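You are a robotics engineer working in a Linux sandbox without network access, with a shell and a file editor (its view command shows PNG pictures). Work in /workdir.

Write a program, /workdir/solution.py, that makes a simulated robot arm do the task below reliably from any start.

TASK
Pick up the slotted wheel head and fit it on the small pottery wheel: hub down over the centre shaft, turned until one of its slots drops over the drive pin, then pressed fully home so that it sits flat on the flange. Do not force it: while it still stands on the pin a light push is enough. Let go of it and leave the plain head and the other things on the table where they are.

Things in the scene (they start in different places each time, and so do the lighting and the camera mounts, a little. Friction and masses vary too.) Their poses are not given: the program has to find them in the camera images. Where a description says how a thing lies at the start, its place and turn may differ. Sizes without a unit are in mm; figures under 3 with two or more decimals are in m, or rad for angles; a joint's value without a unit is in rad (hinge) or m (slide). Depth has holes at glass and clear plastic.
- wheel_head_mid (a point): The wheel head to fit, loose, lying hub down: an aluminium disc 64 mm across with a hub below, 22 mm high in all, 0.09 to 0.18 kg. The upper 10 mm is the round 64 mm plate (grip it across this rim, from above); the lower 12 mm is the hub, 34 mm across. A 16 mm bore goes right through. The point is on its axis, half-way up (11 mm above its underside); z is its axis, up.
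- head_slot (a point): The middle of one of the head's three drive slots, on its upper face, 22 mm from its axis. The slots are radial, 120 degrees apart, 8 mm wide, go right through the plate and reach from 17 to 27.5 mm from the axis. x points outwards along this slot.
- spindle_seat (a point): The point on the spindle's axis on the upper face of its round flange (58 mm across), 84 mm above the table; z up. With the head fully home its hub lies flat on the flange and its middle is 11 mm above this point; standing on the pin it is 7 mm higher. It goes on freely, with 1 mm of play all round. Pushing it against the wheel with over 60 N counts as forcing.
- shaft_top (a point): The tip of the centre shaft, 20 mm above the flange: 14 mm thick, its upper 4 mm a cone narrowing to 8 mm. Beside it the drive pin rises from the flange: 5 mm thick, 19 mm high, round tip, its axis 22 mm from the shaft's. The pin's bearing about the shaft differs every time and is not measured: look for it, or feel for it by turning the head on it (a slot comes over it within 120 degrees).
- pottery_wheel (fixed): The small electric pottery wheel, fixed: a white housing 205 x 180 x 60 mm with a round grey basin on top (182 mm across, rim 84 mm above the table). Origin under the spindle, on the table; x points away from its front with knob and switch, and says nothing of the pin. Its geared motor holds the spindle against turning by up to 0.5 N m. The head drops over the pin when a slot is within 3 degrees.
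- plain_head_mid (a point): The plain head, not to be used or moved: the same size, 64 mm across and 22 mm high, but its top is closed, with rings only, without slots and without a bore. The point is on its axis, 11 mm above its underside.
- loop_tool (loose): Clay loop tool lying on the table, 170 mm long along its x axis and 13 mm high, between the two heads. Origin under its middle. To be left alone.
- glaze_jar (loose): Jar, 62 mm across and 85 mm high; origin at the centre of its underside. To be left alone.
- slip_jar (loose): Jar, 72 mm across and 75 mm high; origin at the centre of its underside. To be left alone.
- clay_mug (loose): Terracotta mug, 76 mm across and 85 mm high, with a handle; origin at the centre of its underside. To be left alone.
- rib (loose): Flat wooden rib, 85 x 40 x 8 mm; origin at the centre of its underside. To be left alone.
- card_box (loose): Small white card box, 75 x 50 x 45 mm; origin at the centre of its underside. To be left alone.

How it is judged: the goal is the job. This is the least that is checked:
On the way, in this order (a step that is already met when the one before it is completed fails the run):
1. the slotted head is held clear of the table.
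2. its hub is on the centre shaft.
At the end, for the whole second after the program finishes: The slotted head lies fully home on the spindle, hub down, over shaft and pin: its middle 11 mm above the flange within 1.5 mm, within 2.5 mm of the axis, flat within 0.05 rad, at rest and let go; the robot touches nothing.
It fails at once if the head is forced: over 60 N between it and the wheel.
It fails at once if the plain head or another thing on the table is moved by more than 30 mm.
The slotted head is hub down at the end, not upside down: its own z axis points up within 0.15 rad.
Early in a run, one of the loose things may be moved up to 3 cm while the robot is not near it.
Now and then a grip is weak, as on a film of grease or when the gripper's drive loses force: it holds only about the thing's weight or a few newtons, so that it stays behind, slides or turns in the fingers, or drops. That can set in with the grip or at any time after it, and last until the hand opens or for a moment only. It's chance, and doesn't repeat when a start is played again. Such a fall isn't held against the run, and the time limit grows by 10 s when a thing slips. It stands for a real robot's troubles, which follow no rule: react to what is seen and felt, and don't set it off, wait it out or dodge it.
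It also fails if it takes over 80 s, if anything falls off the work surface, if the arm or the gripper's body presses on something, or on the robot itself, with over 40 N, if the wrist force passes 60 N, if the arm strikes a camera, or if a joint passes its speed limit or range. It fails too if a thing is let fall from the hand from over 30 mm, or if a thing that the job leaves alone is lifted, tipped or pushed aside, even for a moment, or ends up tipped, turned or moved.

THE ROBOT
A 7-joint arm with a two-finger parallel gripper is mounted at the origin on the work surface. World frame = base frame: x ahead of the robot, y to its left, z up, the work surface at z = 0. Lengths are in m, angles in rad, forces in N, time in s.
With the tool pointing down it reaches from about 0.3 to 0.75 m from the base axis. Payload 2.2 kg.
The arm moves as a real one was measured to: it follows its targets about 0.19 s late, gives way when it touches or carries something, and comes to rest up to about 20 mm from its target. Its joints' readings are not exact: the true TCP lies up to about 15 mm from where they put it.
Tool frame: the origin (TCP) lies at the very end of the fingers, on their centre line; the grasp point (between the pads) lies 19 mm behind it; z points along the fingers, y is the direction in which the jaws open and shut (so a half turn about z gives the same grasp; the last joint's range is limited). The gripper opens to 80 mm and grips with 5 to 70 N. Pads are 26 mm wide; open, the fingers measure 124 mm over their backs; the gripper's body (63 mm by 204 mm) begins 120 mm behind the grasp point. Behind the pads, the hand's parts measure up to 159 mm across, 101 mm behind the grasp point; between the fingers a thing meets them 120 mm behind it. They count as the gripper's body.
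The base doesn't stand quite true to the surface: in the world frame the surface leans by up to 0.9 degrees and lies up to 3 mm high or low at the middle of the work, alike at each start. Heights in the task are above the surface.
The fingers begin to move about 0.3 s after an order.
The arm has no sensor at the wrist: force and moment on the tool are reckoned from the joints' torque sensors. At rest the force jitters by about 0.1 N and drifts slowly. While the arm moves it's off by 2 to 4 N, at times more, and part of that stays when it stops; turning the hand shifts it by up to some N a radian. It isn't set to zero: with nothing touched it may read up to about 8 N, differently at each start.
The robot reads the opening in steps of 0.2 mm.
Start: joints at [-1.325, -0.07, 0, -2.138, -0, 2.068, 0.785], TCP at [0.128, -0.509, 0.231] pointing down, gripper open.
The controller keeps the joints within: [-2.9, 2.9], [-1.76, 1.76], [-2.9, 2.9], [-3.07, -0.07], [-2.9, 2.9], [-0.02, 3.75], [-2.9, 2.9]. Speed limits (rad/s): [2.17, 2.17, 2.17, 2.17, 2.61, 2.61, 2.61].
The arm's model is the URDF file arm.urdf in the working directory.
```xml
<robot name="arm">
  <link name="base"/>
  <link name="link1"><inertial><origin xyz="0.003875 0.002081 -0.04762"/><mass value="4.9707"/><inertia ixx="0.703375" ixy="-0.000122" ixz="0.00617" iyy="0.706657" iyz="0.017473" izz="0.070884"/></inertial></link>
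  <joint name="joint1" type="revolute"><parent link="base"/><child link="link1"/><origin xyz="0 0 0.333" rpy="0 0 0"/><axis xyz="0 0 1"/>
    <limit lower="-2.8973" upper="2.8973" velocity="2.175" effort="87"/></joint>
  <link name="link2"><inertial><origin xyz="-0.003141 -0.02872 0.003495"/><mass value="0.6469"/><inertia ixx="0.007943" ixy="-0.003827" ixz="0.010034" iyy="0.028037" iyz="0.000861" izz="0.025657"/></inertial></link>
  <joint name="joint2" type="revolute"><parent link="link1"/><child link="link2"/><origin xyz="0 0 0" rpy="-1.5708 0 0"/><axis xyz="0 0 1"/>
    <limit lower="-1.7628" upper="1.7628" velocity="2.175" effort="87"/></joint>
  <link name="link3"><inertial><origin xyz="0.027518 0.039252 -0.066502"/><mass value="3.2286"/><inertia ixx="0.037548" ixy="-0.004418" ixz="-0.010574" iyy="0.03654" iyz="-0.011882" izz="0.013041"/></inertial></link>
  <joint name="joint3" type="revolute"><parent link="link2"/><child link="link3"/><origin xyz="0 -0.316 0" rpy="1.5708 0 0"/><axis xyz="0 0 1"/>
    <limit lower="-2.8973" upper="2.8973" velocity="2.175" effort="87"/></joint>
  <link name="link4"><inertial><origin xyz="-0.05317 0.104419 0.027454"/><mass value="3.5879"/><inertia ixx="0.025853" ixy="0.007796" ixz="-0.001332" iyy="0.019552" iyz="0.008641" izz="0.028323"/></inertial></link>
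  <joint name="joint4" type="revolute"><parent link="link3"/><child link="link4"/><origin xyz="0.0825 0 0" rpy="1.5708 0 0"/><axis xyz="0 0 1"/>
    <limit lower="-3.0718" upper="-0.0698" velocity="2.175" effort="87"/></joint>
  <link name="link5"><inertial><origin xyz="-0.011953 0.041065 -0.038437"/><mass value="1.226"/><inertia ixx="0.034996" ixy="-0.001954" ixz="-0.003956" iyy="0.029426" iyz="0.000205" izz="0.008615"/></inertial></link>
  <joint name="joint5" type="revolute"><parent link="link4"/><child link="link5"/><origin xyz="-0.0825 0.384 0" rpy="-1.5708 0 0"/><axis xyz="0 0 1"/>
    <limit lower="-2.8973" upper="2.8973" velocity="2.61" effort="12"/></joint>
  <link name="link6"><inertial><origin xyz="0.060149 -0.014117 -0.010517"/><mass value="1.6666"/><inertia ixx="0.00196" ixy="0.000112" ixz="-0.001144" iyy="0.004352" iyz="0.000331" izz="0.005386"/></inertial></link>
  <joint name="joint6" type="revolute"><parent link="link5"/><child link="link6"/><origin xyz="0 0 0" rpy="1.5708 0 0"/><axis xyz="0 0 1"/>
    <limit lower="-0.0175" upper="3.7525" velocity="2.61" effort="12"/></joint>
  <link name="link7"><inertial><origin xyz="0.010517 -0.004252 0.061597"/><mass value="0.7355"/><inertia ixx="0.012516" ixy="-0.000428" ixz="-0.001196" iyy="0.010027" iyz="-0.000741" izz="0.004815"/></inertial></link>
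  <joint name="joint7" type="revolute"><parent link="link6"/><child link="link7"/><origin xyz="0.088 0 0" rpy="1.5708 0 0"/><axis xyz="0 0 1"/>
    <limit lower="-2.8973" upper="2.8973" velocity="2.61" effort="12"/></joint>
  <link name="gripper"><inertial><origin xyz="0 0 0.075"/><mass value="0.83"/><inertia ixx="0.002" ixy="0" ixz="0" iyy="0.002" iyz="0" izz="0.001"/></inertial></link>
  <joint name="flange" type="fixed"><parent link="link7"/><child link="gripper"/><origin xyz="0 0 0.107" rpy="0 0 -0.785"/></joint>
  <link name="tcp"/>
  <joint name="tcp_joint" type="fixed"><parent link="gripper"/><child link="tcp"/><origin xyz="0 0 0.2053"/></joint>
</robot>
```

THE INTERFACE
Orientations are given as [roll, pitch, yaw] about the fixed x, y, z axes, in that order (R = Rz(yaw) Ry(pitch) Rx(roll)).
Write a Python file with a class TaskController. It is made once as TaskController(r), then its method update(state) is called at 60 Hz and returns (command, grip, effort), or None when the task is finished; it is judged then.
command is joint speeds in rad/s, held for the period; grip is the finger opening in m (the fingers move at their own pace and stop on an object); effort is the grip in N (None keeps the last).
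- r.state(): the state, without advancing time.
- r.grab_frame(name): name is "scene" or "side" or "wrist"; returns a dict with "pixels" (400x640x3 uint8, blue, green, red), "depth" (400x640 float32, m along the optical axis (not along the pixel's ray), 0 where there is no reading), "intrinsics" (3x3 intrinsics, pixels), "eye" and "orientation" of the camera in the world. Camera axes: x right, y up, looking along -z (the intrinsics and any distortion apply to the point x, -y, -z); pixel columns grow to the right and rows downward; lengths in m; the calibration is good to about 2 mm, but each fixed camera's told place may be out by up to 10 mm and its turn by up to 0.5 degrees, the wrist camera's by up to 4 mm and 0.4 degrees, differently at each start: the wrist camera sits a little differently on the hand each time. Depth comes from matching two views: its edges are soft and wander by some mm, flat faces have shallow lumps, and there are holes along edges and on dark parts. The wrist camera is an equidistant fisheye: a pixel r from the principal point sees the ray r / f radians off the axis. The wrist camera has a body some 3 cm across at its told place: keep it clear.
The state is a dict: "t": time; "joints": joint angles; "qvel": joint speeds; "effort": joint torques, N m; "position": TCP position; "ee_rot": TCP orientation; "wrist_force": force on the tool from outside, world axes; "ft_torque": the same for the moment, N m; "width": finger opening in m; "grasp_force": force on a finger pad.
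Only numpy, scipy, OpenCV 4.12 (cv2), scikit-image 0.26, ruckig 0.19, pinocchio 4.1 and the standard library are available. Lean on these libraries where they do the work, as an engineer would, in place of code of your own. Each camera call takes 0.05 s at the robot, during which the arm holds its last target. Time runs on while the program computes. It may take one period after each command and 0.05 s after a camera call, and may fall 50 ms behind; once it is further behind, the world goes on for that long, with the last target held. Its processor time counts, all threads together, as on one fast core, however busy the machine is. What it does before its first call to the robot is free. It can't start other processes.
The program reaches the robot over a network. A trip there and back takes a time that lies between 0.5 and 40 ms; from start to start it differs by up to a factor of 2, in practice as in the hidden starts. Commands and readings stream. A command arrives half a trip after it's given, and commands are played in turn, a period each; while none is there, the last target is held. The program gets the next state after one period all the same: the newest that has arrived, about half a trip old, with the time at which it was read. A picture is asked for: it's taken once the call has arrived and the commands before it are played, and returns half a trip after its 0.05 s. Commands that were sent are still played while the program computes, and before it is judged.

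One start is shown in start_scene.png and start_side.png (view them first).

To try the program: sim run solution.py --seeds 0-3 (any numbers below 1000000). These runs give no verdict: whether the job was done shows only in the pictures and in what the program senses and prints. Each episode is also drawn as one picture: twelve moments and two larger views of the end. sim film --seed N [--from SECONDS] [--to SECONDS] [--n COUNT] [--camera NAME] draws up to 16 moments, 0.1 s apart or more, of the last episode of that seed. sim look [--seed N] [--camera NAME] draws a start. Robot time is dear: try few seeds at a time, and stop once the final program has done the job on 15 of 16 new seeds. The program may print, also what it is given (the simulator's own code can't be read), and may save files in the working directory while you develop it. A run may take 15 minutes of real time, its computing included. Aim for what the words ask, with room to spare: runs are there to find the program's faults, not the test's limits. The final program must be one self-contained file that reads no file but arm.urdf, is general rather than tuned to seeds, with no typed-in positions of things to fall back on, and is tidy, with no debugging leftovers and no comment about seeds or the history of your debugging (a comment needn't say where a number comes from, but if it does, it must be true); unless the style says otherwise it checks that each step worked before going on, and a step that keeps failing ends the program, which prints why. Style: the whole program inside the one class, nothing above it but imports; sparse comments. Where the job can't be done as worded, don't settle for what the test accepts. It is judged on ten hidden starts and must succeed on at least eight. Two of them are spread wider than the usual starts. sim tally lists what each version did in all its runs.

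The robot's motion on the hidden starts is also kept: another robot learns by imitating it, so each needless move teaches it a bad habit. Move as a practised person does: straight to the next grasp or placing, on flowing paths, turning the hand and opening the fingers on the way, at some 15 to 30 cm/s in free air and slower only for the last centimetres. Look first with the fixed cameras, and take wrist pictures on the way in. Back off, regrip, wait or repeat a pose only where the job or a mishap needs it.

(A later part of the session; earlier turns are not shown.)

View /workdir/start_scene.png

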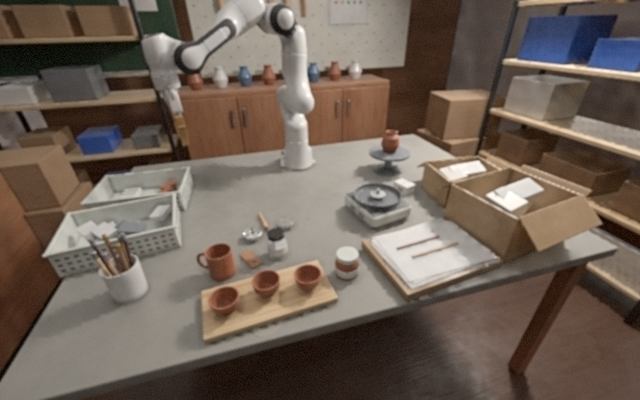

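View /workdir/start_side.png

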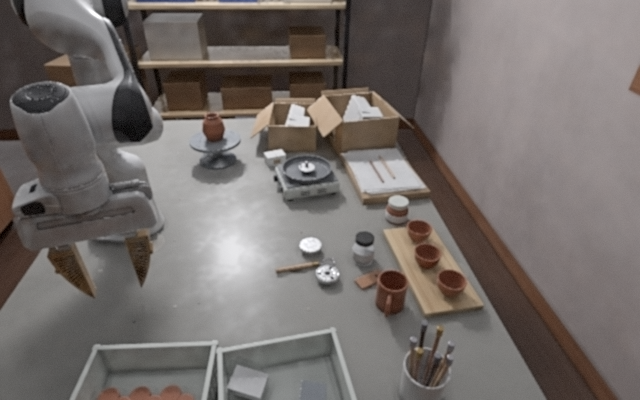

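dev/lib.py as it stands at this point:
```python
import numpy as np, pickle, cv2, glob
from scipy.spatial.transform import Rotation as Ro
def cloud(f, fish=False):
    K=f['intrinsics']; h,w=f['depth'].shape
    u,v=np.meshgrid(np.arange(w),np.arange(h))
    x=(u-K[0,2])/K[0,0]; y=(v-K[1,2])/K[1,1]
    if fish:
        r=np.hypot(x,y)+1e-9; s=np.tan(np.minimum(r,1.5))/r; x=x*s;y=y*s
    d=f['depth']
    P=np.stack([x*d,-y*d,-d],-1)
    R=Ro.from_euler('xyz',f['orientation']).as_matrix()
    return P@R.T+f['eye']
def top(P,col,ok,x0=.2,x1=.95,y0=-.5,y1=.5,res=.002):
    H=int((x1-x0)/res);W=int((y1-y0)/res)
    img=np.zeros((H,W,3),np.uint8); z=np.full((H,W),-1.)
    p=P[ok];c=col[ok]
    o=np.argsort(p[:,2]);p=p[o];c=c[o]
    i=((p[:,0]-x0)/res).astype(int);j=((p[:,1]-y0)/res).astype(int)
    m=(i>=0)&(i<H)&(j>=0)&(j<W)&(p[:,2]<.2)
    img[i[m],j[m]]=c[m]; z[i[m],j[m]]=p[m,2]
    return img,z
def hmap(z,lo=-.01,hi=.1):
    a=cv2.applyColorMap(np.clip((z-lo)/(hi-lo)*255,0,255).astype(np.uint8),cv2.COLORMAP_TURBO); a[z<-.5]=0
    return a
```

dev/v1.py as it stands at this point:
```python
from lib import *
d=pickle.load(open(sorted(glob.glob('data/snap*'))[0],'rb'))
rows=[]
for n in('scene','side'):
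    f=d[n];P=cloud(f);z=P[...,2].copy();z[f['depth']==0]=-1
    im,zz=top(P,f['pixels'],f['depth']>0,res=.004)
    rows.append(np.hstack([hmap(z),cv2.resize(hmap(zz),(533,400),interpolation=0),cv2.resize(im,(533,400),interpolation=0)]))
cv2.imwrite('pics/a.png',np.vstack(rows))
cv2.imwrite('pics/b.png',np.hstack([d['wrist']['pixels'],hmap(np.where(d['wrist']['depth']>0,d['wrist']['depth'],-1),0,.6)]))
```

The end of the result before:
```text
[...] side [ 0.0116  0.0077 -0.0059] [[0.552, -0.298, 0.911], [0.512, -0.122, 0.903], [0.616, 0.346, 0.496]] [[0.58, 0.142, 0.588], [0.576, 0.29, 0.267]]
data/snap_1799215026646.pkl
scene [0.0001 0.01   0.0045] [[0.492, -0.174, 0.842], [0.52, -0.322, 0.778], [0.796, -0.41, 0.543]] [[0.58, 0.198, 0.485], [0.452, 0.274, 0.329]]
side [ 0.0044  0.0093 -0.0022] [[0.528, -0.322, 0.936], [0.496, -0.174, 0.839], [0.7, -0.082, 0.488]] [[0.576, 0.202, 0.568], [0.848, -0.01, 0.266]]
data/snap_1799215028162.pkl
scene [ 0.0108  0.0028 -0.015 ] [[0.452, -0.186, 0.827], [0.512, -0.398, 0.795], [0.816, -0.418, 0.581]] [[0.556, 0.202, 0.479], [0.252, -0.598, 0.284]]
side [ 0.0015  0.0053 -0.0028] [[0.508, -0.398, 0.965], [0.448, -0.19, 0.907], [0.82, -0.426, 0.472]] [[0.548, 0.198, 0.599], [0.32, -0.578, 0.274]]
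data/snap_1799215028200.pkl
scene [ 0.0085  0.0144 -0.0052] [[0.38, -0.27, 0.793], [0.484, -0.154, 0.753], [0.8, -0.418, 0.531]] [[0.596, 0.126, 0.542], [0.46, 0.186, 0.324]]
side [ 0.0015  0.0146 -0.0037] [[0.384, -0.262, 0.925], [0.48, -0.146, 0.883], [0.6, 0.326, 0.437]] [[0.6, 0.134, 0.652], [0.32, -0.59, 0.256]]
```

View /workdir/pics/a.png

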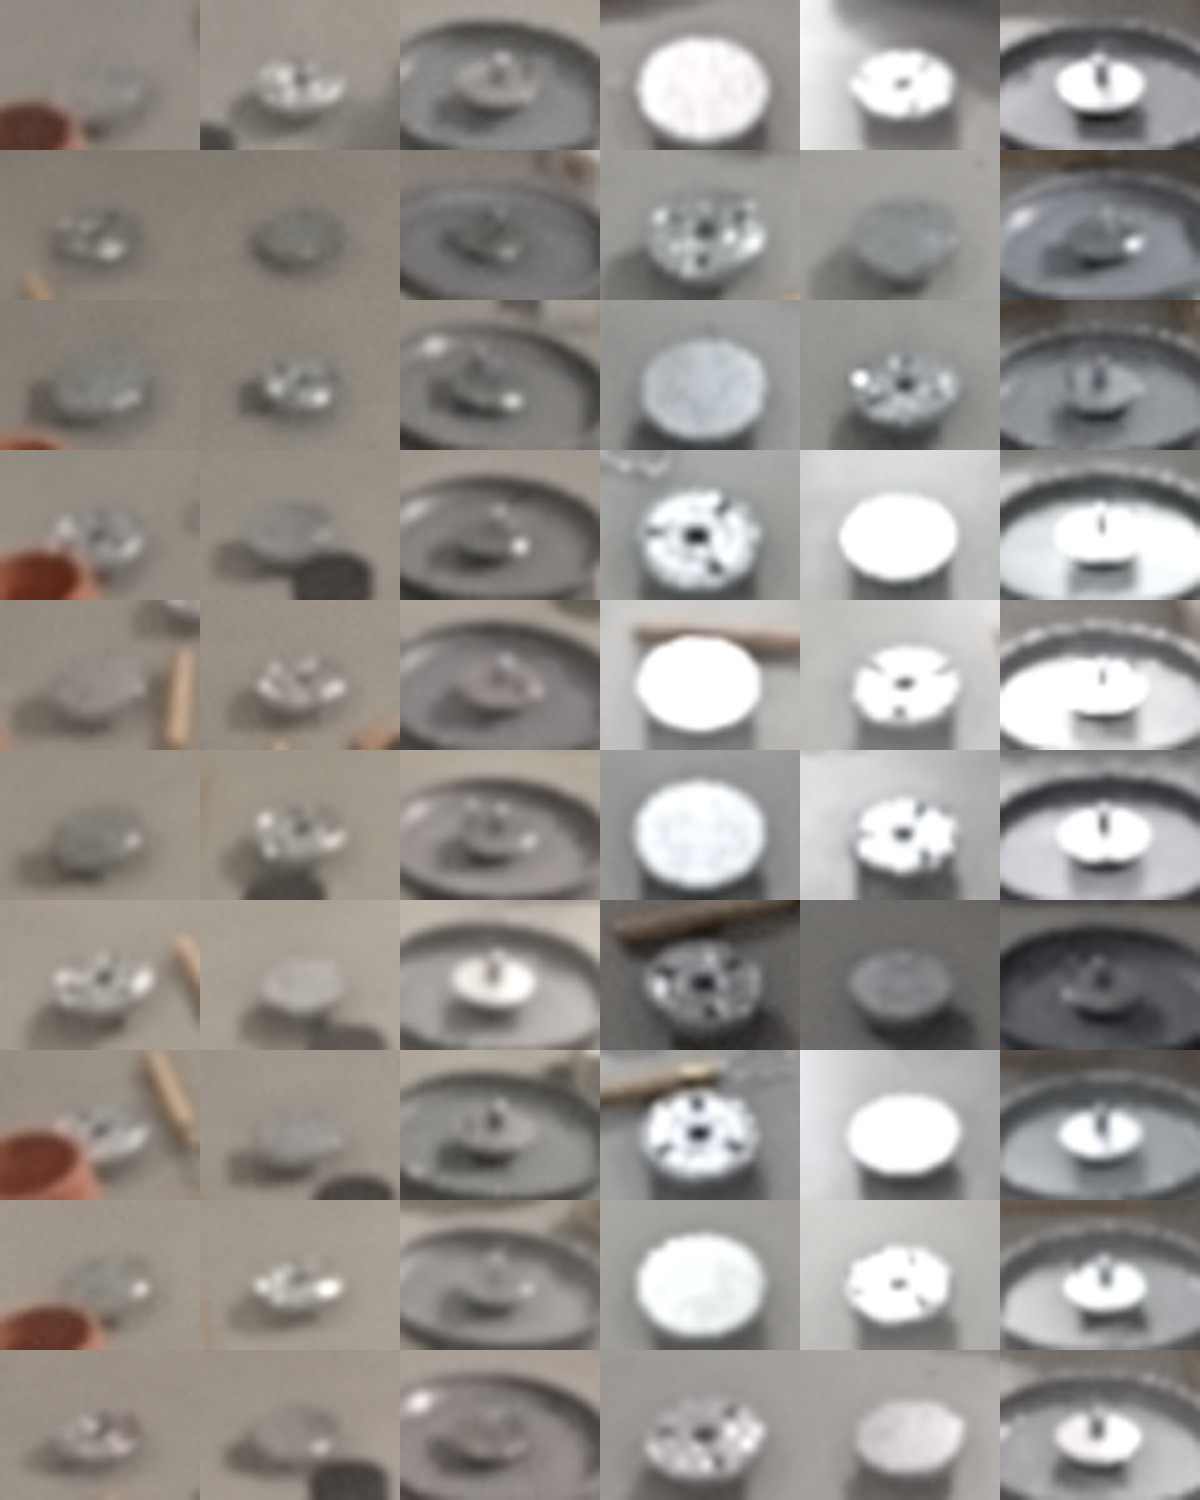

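```bash
cd /workdir; cat > dev/explore.py <<'E'
import numpy as np, pickle, time, cv2, pinocchio as pin
from scipy.spatial.transform import Rotation as Ro
DT=1/60
class TaskController:
    def __init__(s, r):
        s.r=r; s.m=pin.buildModelFromUrdf('arm.urdf'); s.d=s.m.createData(); s.f=s.m.getFrameId('tcp')
        s.log=[]; s.frames=[]; s.g=s.run(); s.q=None
    def ik(s,q,x):
        R=Ro.from_euler('xyz',[np.pi,0,x[3]]).as_matrix(); q=q.copy()
        for _ in range(2):
            J=pin.computeFrameJacobian(s.m,s.d,q,s.f,pin.LOCAL_WORLD_ALIGNED); pin.framesForwardKinematics(s.m,s.d,q); T=s.d.oMf[s.f]
            e=np.r_[x[:3]-T.translation,pin.log3(R@T.rotation.T)]
            q+=np.linalg.lstsq(J,e,rcond=None)[0]
        return q
    def mv(s,x,T,pics=()):
        a=s.x.copy();x=np.array(x,float);n=int(T*60)
        for i in range(1,n+1):
            u=i/n; s.x=a+(x-a)*(10*u**3-15*u**4+6*u**5)
            if any(i==int(p*n) for p in pics): s.pic()
            yield
    def wait(s,T):
        for i in range(int(T*60)): yield
    def pic(s):
        t0=s.r.state()['t'];f=s.r.grab_frame('wrist');f['st']=s.r.state();f['t0']=t0;s.frames.append(f)
    def run(s):
        H=np.array([.5,-.07]);W=np.array([.58,.122])
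        yield from s.mv([.4,-.3,.2,-.4],2,[.5,.8])
        yield from s.mv([*H,.14,0],1.6,[.5,.8])
        yield from s.wait(1);s.pic()
        yield from s.mv([*H,.07,0],.8,[.5])
        yield from s.wait(1);s.pic()
        yield from s.mv([*H,.17,.5],.9)
        yield from s.mv([W[0]-.03,W[1]-.07,.17,1.2],1.2,[.6])
        yield from s.wait(1);s.pic()
        yield from s.mv([*W,.15,1.2],.8,[.5])
        yield from s.wait(1);s.pic()
        for dx in ([.01,0,0,0],[0,.01,0,0],[0,0,.01,0],[0,0,0,.1]):
            yield from s.mv(s.x+dx,.8)
            yield from s.wait(.3)
            yield from s.mv(s.x-dx,.8)
            yield from s.wait(.3)
        s.pic()
        yield from s.mv([*W,.15,0],1.2)
        yield from s.wait(.8);s.pic()
    def update(s, st):
        if s.q is None:
            s.q=st['joints'].copy(); s.x=np.r_[st['position'],st['ee_rot'][2]]
        try: next(s.g)
        except StopIteration:
            pickle.dump((s.log,s.frames),open('data/ex0.pkl','wb'));return None
        q=s.ik(s.q,s.x);v=(q-s.q)/DT;s.q=q
        s.log.append(dict(st,qt=q,x=s.x.copy()))
        return v,.08,20
E
sim run dev/explore.py --seeds 0; cat > dev/plot.py <<'E'
import numpy as np,cv2
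COL=[(200,0,0),(0,150,0),(0,0,220),(0,150,200),(200,0,200),(150,150,0),(0,0,0)]
def plot(t,panels,fn,W=1600,H=220):
    out=[]
    for name,Y in panels:
        Y=np.array(Y,float).reshape(len(t),-1);im=np.full((H,W,3),255,np.uint8)
        lo,hi=np.nanmin(Y),np.nanmax(Y);hi+=1e-9
        X=lambda a:(60+(a-t[0])/(t[-1]-t[0])*(W-70));Yp=lambda a:H-15-(a-lo)/(hi-lo)*(H-30)
        st=10**np.floor(np.log10((hi-lo)/2));st*=1 if (hi-lo)/st<9 else 2
        for g in np.arange(np.ceil(lo/st)*st,hi,st):
            cv2.line(im,(60,int(Yp(g))),(W,int(Yp(g))),(225,)*3);cv2.putText(im,'%.4g'%round(g,8),(2,int(Yp(g))+4),0,.4,(0,0,0))
        ts=1 if t[-1]-t[0]>6 else .25
        for g in np.arange(np.ceil(t[0]),t[-1],ts):
            cv2.line(im,(int(X(g)),0),(int(X(g)),H),(225,)*3);cv2.putText(im,'%g'%g,(int(X(g)),H-2),0,.4,(0,0,0))
        for k in range(Y.shape[1]):
            cv2.polylines(im,[np.c_[X(t),Yp(Y[:,k])].astype(np.int32)],False,COL[k%7],1,cv2.LINE_AA)
        cv2.putText(im,name,(70,14),0,.5,(0,0,0));out.append(im)
    cv2.imwrite(fn,np.vstack(out))
E
cat > dev/v2.py <<'E'
from lib import *; from plot import plot
L,F=pickle.load(open('data/ex0.pkl','rb'))
g=lambda k:np.array([l[k] for l in L]);t=g('t')
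print(np.unique(np.diff(t).round(3),return_counts=True))
r=Ro.from_euler('xyz',g('ee_rot'))*Ro.from_euler('xyz',np.c_[0*t+np.pi,0*t,g('x')[:,3]]).inv()
plot(t,[('pos err mm',(g('position')-g('x')[:,:3])*1e3),('pos err clip',np.clip((g('position')-g('x')[:,:3])*1e3,-15,15)),('rot err',np.clip(r.as_rotvec(),-.06,.06)),('q err',np.clip(g('joints')-g('qt'),-.03,.03)),('F',g('wrist_force')),('M',g('ft_torque'))],'pics/a.png')
for f in F: print(round(f['t0'],3),round(f['st']['t'],3),f['eye'].round(4))
cv2.imwrite('pics/b.png',np.vstack([np.hstack([f['pixels'] for f in F[i:i+3]]) for i in range(1,13,3)]))
E
python dev/v2.py
```

View /workdir/pics/a.png

View /workdir/pics/b.png

```text
seed 0: ran (24.27 s, 0.05 s of it while the program computed)
  peaks (forces smoothed over 0.04 s; joint_speed as a share of its limit): {'wrist_N': 1.66, 'joint_speed': 0.66}
seed 0 drawn, picture: /workdir/pics/film_11_0.png
1 run
(array([0.017, 0.075, 0.083]), array([1313,    6,    6]))
0.983 1.05 [ 0.2407 -0.517   0.4001]
1.65 1.717 [ 0.4071 -0.382   0.3904]
2.917 2.983 [ 0.4906 -0.273   0.3695]
3.45 3.517 [ 0.5443 -0.139   0.3401]
4.867 4.925 [ 0.5638 -0.0858  0.3242]
5.308 5.367 [ 0.5654 -0.0864  0.3202]
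6.783 6.842 [ 0.5678 -0.0843  0.2531]
8.442 8.5 [0.5748 0.0095 0.3545]
10.0 10.058 [0.5871 0.1097 0.3539]
10.442 10.5 [0.5885 0.1151 0.3528]
11.917 11.983 [0.6157 0.1805 0.3347]
20.783 20.85 [0.6196 0.1823 0.3361]
22.85 22.917 [0.6509 0.1077 0.3289]
```

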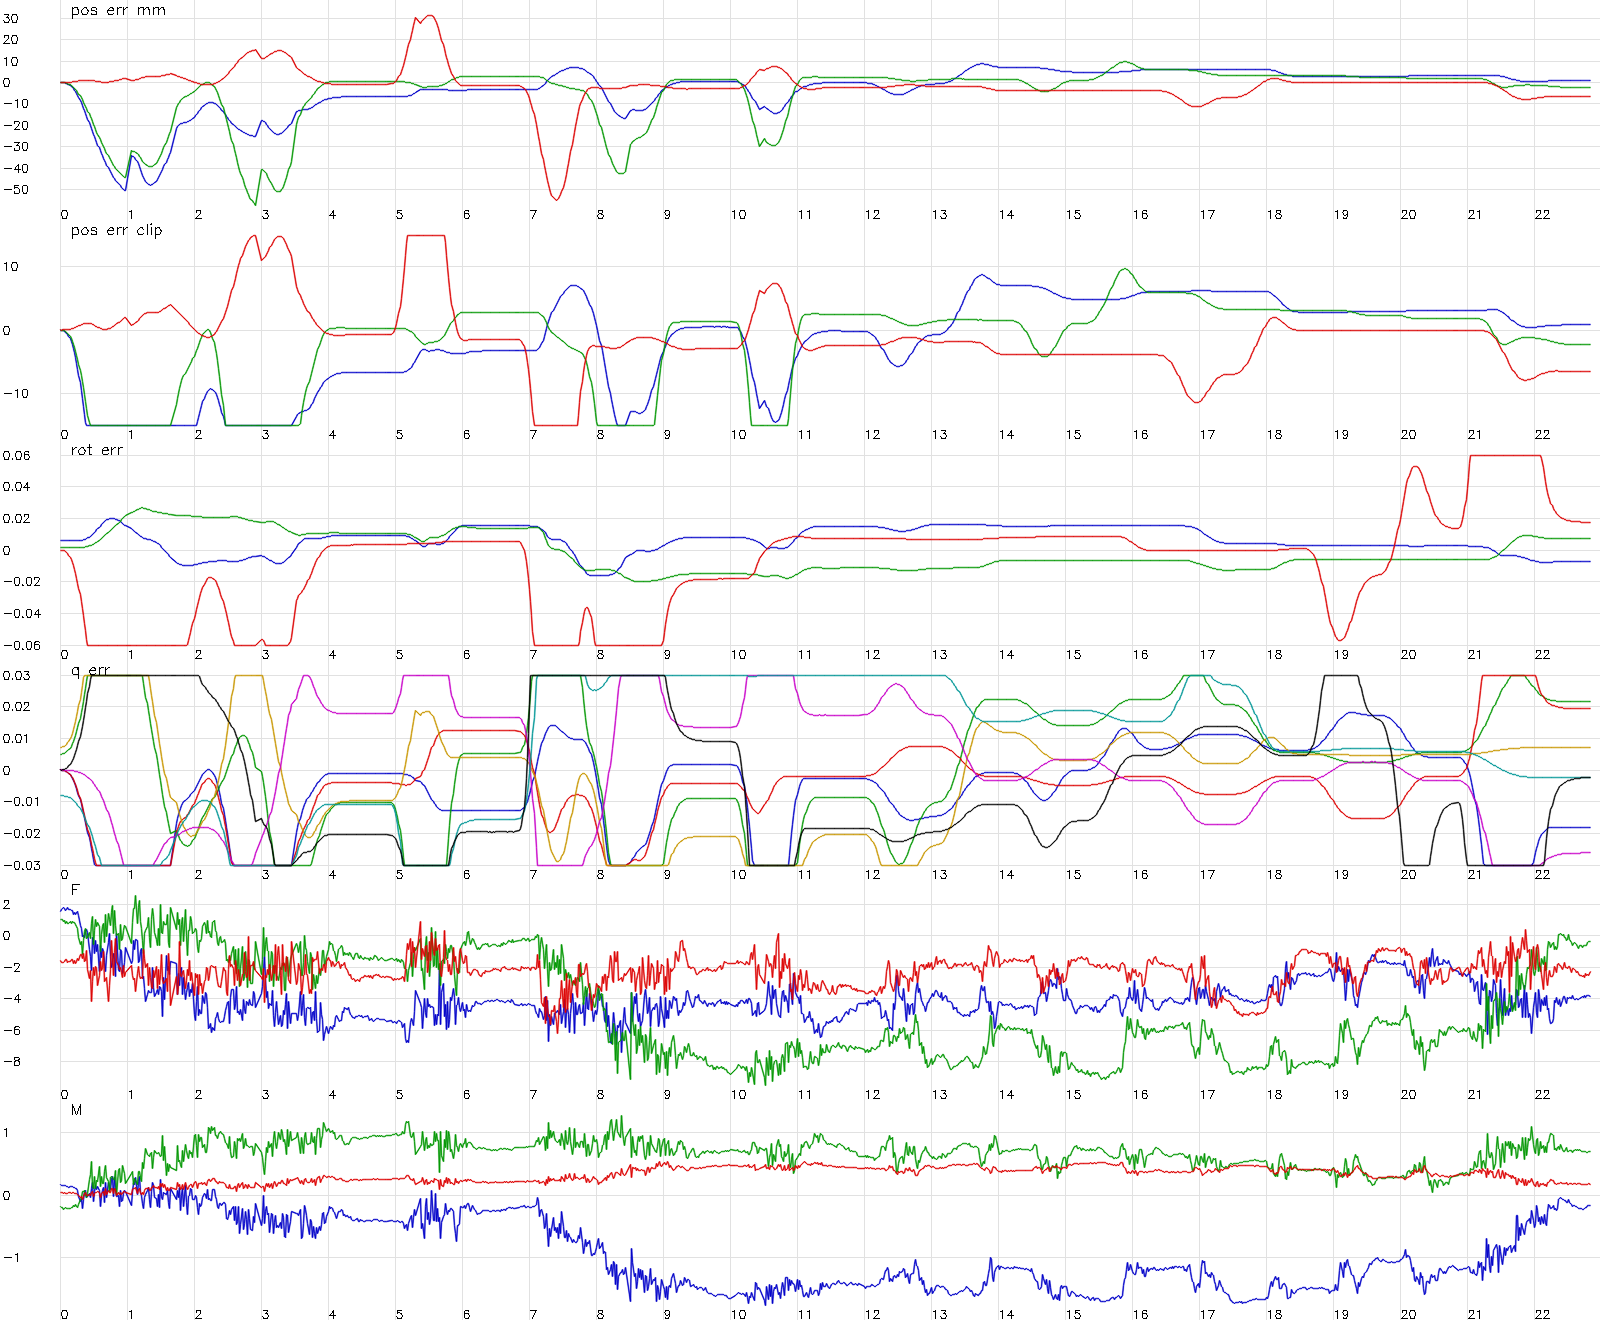

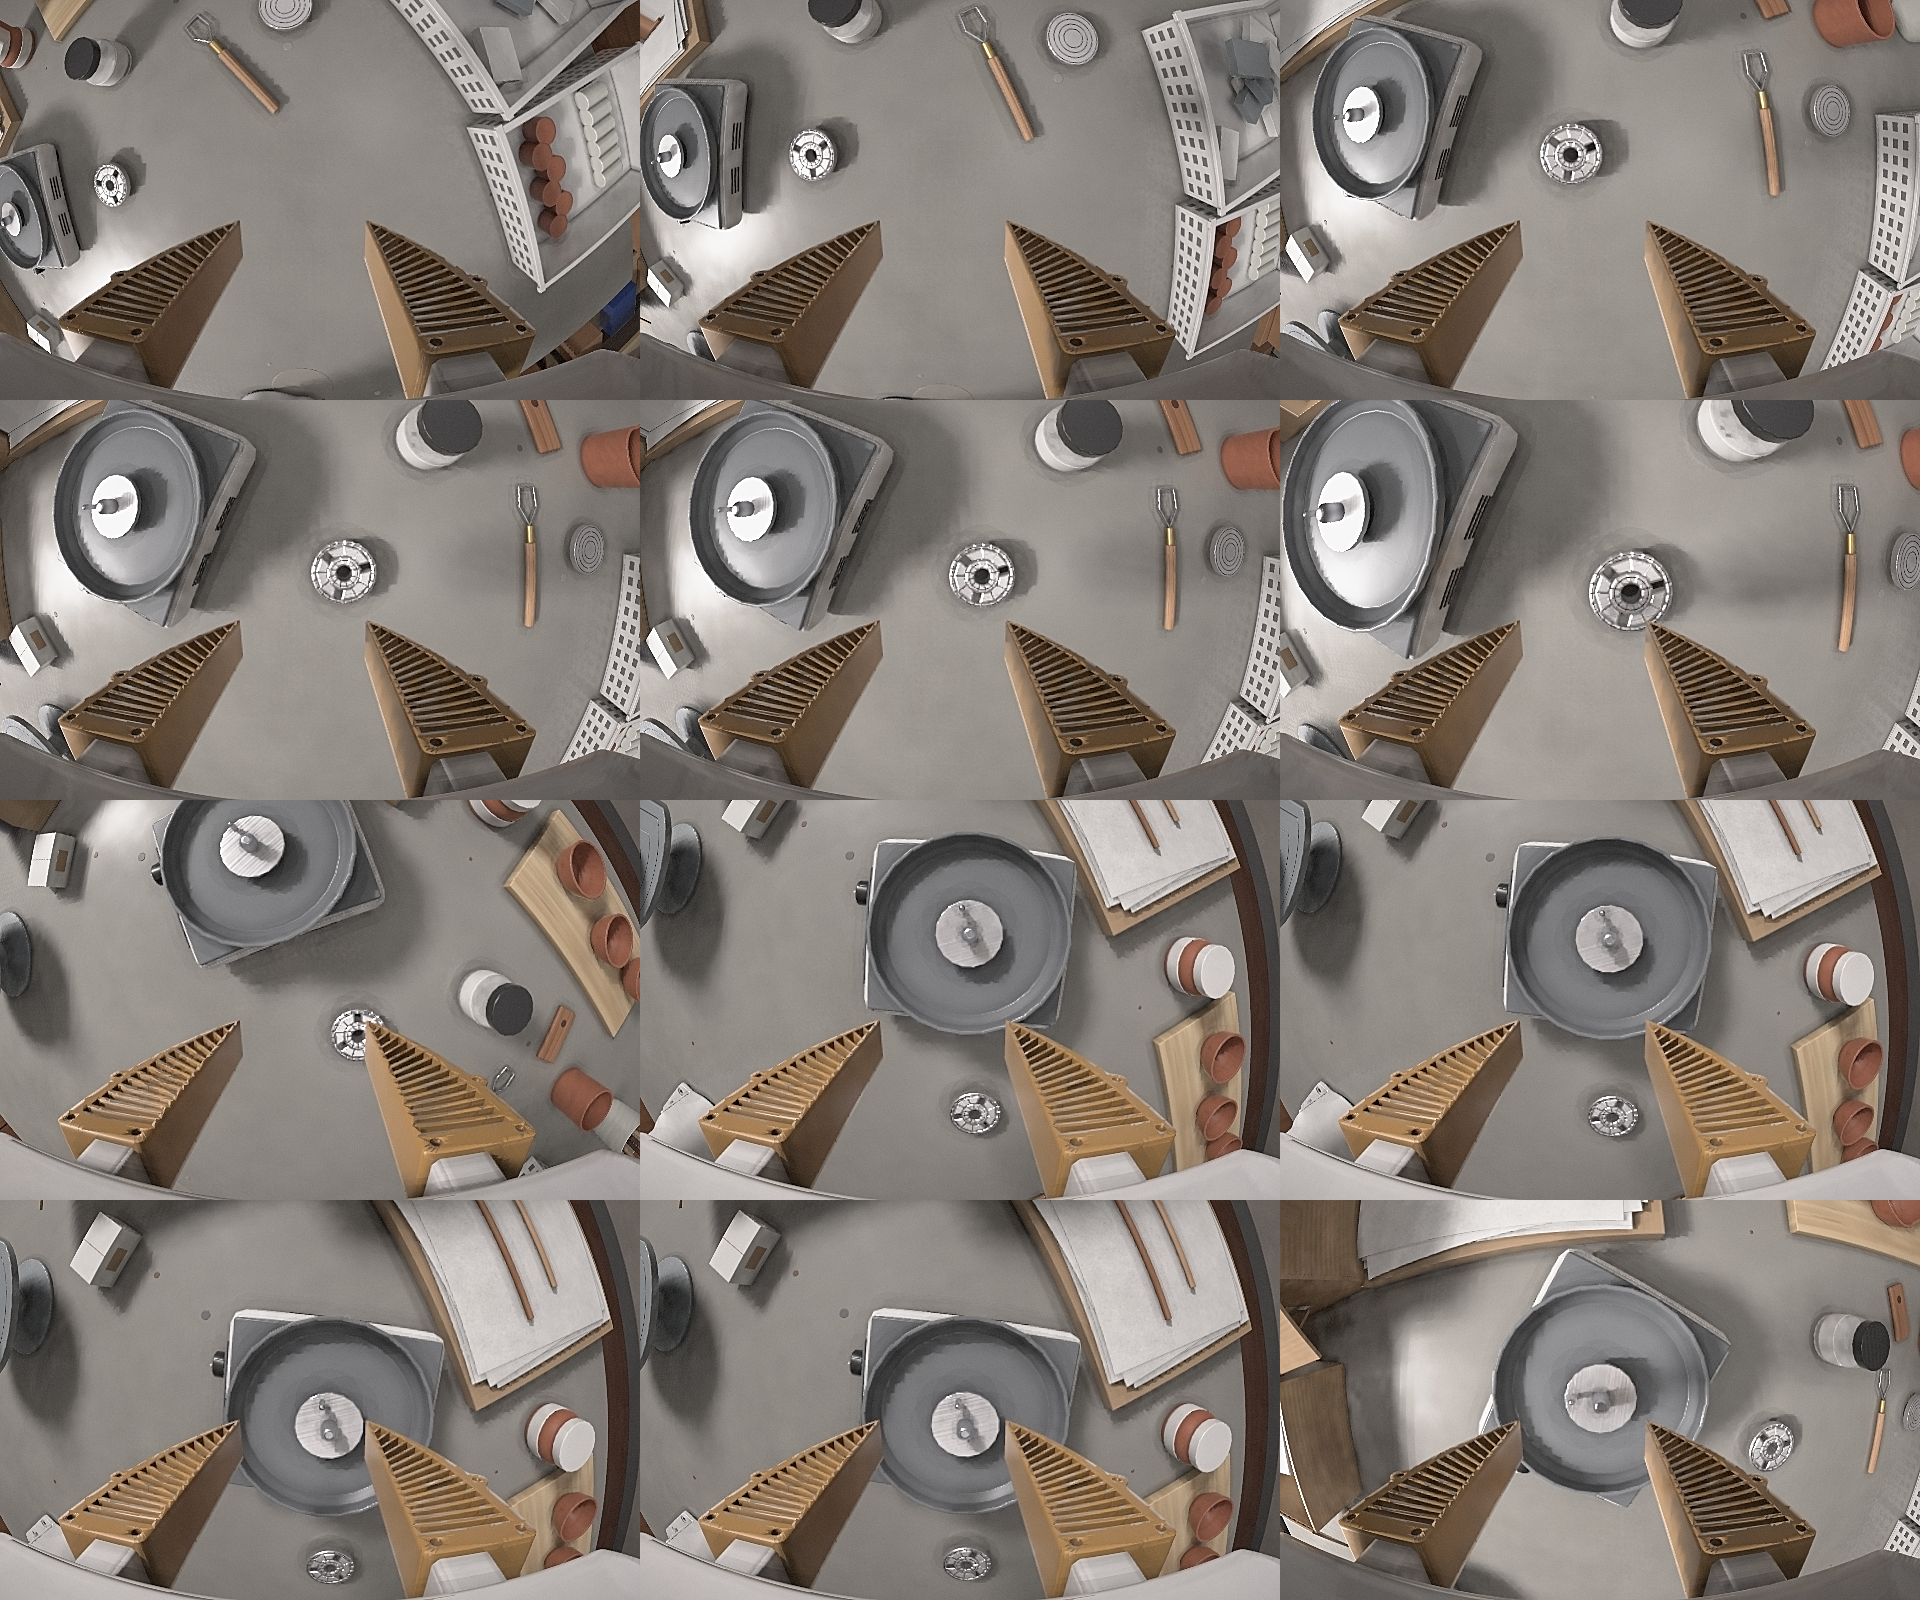

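```bash
cd /workdir; cat >> dev/lib.py <<'E'
def proj(f,P):
    R=Ro.from_euler('xyz',f['orientation']).as_matrix();K=f['intrinsics']
    q=(P-f['eye'])@R;r=np.hypot(q[...,0],q[...,1])+1e-12;th=np.arctan2(r,-q[...,2])
    return np.stack([K[0,2]+K[0,0]*th*q[...,0]/r,K[1,2]-K[1,1]*th*q[...,1]/r],-1)
def rect(f,img,c,half=.045,n=380,interp=cv2.INTER_CUBIC):
    a=np.linspace(-half,half,n);X,Y=np.meshgrid(a,-a)
    uv=proj(f,np.stack([X+c[0],Y+c[1],0*X+c[2]],-1)).astype(np.float32)
    return cv2.remap(img,uv[...,0],uv[...,1],interp)
E
cat > dev/v3.py <<'E'
from lib import *
L,F=pickle.load(open('data/ex0.pkl','rb'))
rows=[]
for ids,c in(([2,3,4,6,7],[.5,-.07,.022]),([4,7,8,10,12],[.58,.122,.084])):
    a=[];b=[]
    for i in ids:
        f=F[i];P=cloud(f,True);ok=f['depth']>0;z=P[...,2].astype(np.float32);z[~ok]=-1
        c=np.array(c)
        m=ok&(np.hypot(P[...,0]-c[0],P[...,1]-c[1])<.045)&(abs(z-c[2])<.01)
        cc=np.r_[P[m][:,:2].mean(0),np.median(z[m])];print(i,cc.round(4))
        a.append(rect(f,f['pixels'],cc));b.append(hmap(rect(f,z,cc,interp=0),cc[2]-.025,cc[2]+.025))
    rows+=[np.hstack(a),np.hstack(b)]
cv2.imwrite('pics/a.png',np.vstack(rows))
for f in F:
    P=cloud(f,True);ok=(f['depth']>0)&(abs(P[...,2])<.02)&(np.linalg.norm(P-f['eye'],axis=-1)<.5);p=P[ok][::7];A=np.c_[p[:,:2]-[.5,0],np.ones(len(p))];c=np.r_[0,0,np.median(p[:,2])]
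    for tol in(.01,.005,.003,.002):
        k=abs(A@c-p[:,2])<tol;c=np.linalg.lstsq(A[k],p[k,2],rcond=None)[0]
    st=f['st'];Rt=Ro.from_euler('xyz',st['ee_rot']);
    print(c.round(4),(A@c-p[:,2])[k].std().round(4),Rt.inv().apply(f['eye']-st['position']).round(4),(Rt.inv()*Ro.from_euler('xyz',f['orientation'])).as_euler('xyz').round(4))
E
python dev/v3.py
```

View /workdir/pics/a.png

```text
2 [ 0.5086 -0.0861  0.0238]
3 [ 0.5099 -0.092   0.0249]
4 [ 0.5106 -0.0919  0.0247]
6 [ 0.5104 -0.0913  0.0245]
7 [ 0.5115 -0.0911  0.0248]
4 [0.5883 0.1032 0.0893]
7 [0.59   0.1044 0.0891]
8 [0.5917 0.1064 0.0891]
10 [0.5929 0.1088 0.0887]
12 [0.5927 0.108  0.089 ]
[ 0.0115 -0.0243 -0.008 ] 0.001 [ 0.0693  0.0363 -0.1868] [ 2.9081 -0.0031  1.6177]
[ 0.0187 -0.0099 -0.0001] 0.0008 [ 0.0648  0.0294 -0.1862] [ 2.9071 -0.003   1.6043]
[ 0.0217 -0.0062  0.0016] 0.0008 [ 0.0655  0.0324 -0.1894] [ 2.9083e+00 -8.0000e-04  1.5986e+00]
[ 0.0251 -0.0009  0.0029] 0.0007 [ 0.0646  0.029  -0.1895] [2.9079e+00 2.4000e-03 1.5892e+00]
[0.0259 0.0012 0.003 ] 0.0007 [ 0.0685  0.0146 -0.1858] [ 2.9087e+00 -1.0000e-03  1.5704e+00]
[0.0258 0.0014 0.0029] 0.0007 [ 0.0679  0.0143 -0.1894] [ 2.9073e+00 -2.6000e-03  1.5703e+00]
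[0.0265 0.0034 0.0028] 0.0007 [ 0.0685  0.0146 -0.1858] [ 2.9087e+00 -1.0000e-03  1.5703e+00]
[0.0226 0.001  0.003 ] 0.0007 [ 0.0582  0.0228 -0.1854] [ 2.9067e+00 -5.0000e-04  1.6207e+00]
[0.0226 0.0022 0.0027] 0.0007 [ 0.0685  0.0146 -0.1858] [ 2.9087e+00 -1.0000e-03  1.5704e+00]
[0.0225 0.0024 0.0027] 0.0007 [ 0.0638  0.015  -0.1868] [ 2.9101e+00 -1.8000e-03  1.5736e+00]
[0.0233 0.0057 0.0019] 0.0007 [ 0.0685  0.0146 -0.1858] [ 2.9087e+00 -9.0000e-04  1.5704e+00]
[0.0234 0.0058 0.0019] 0.0007 [ 0.0685  0.0146 -0.1858] [ 2.9087e+00 -1.0000e-03  1.5700e+00]
[0.0296 0.0102 0.0011] 0.0007 [ 0.0685  0.0146 -0.1858] [ 2.9087e+00 -1.0000e-03  1.5703e+00]
```

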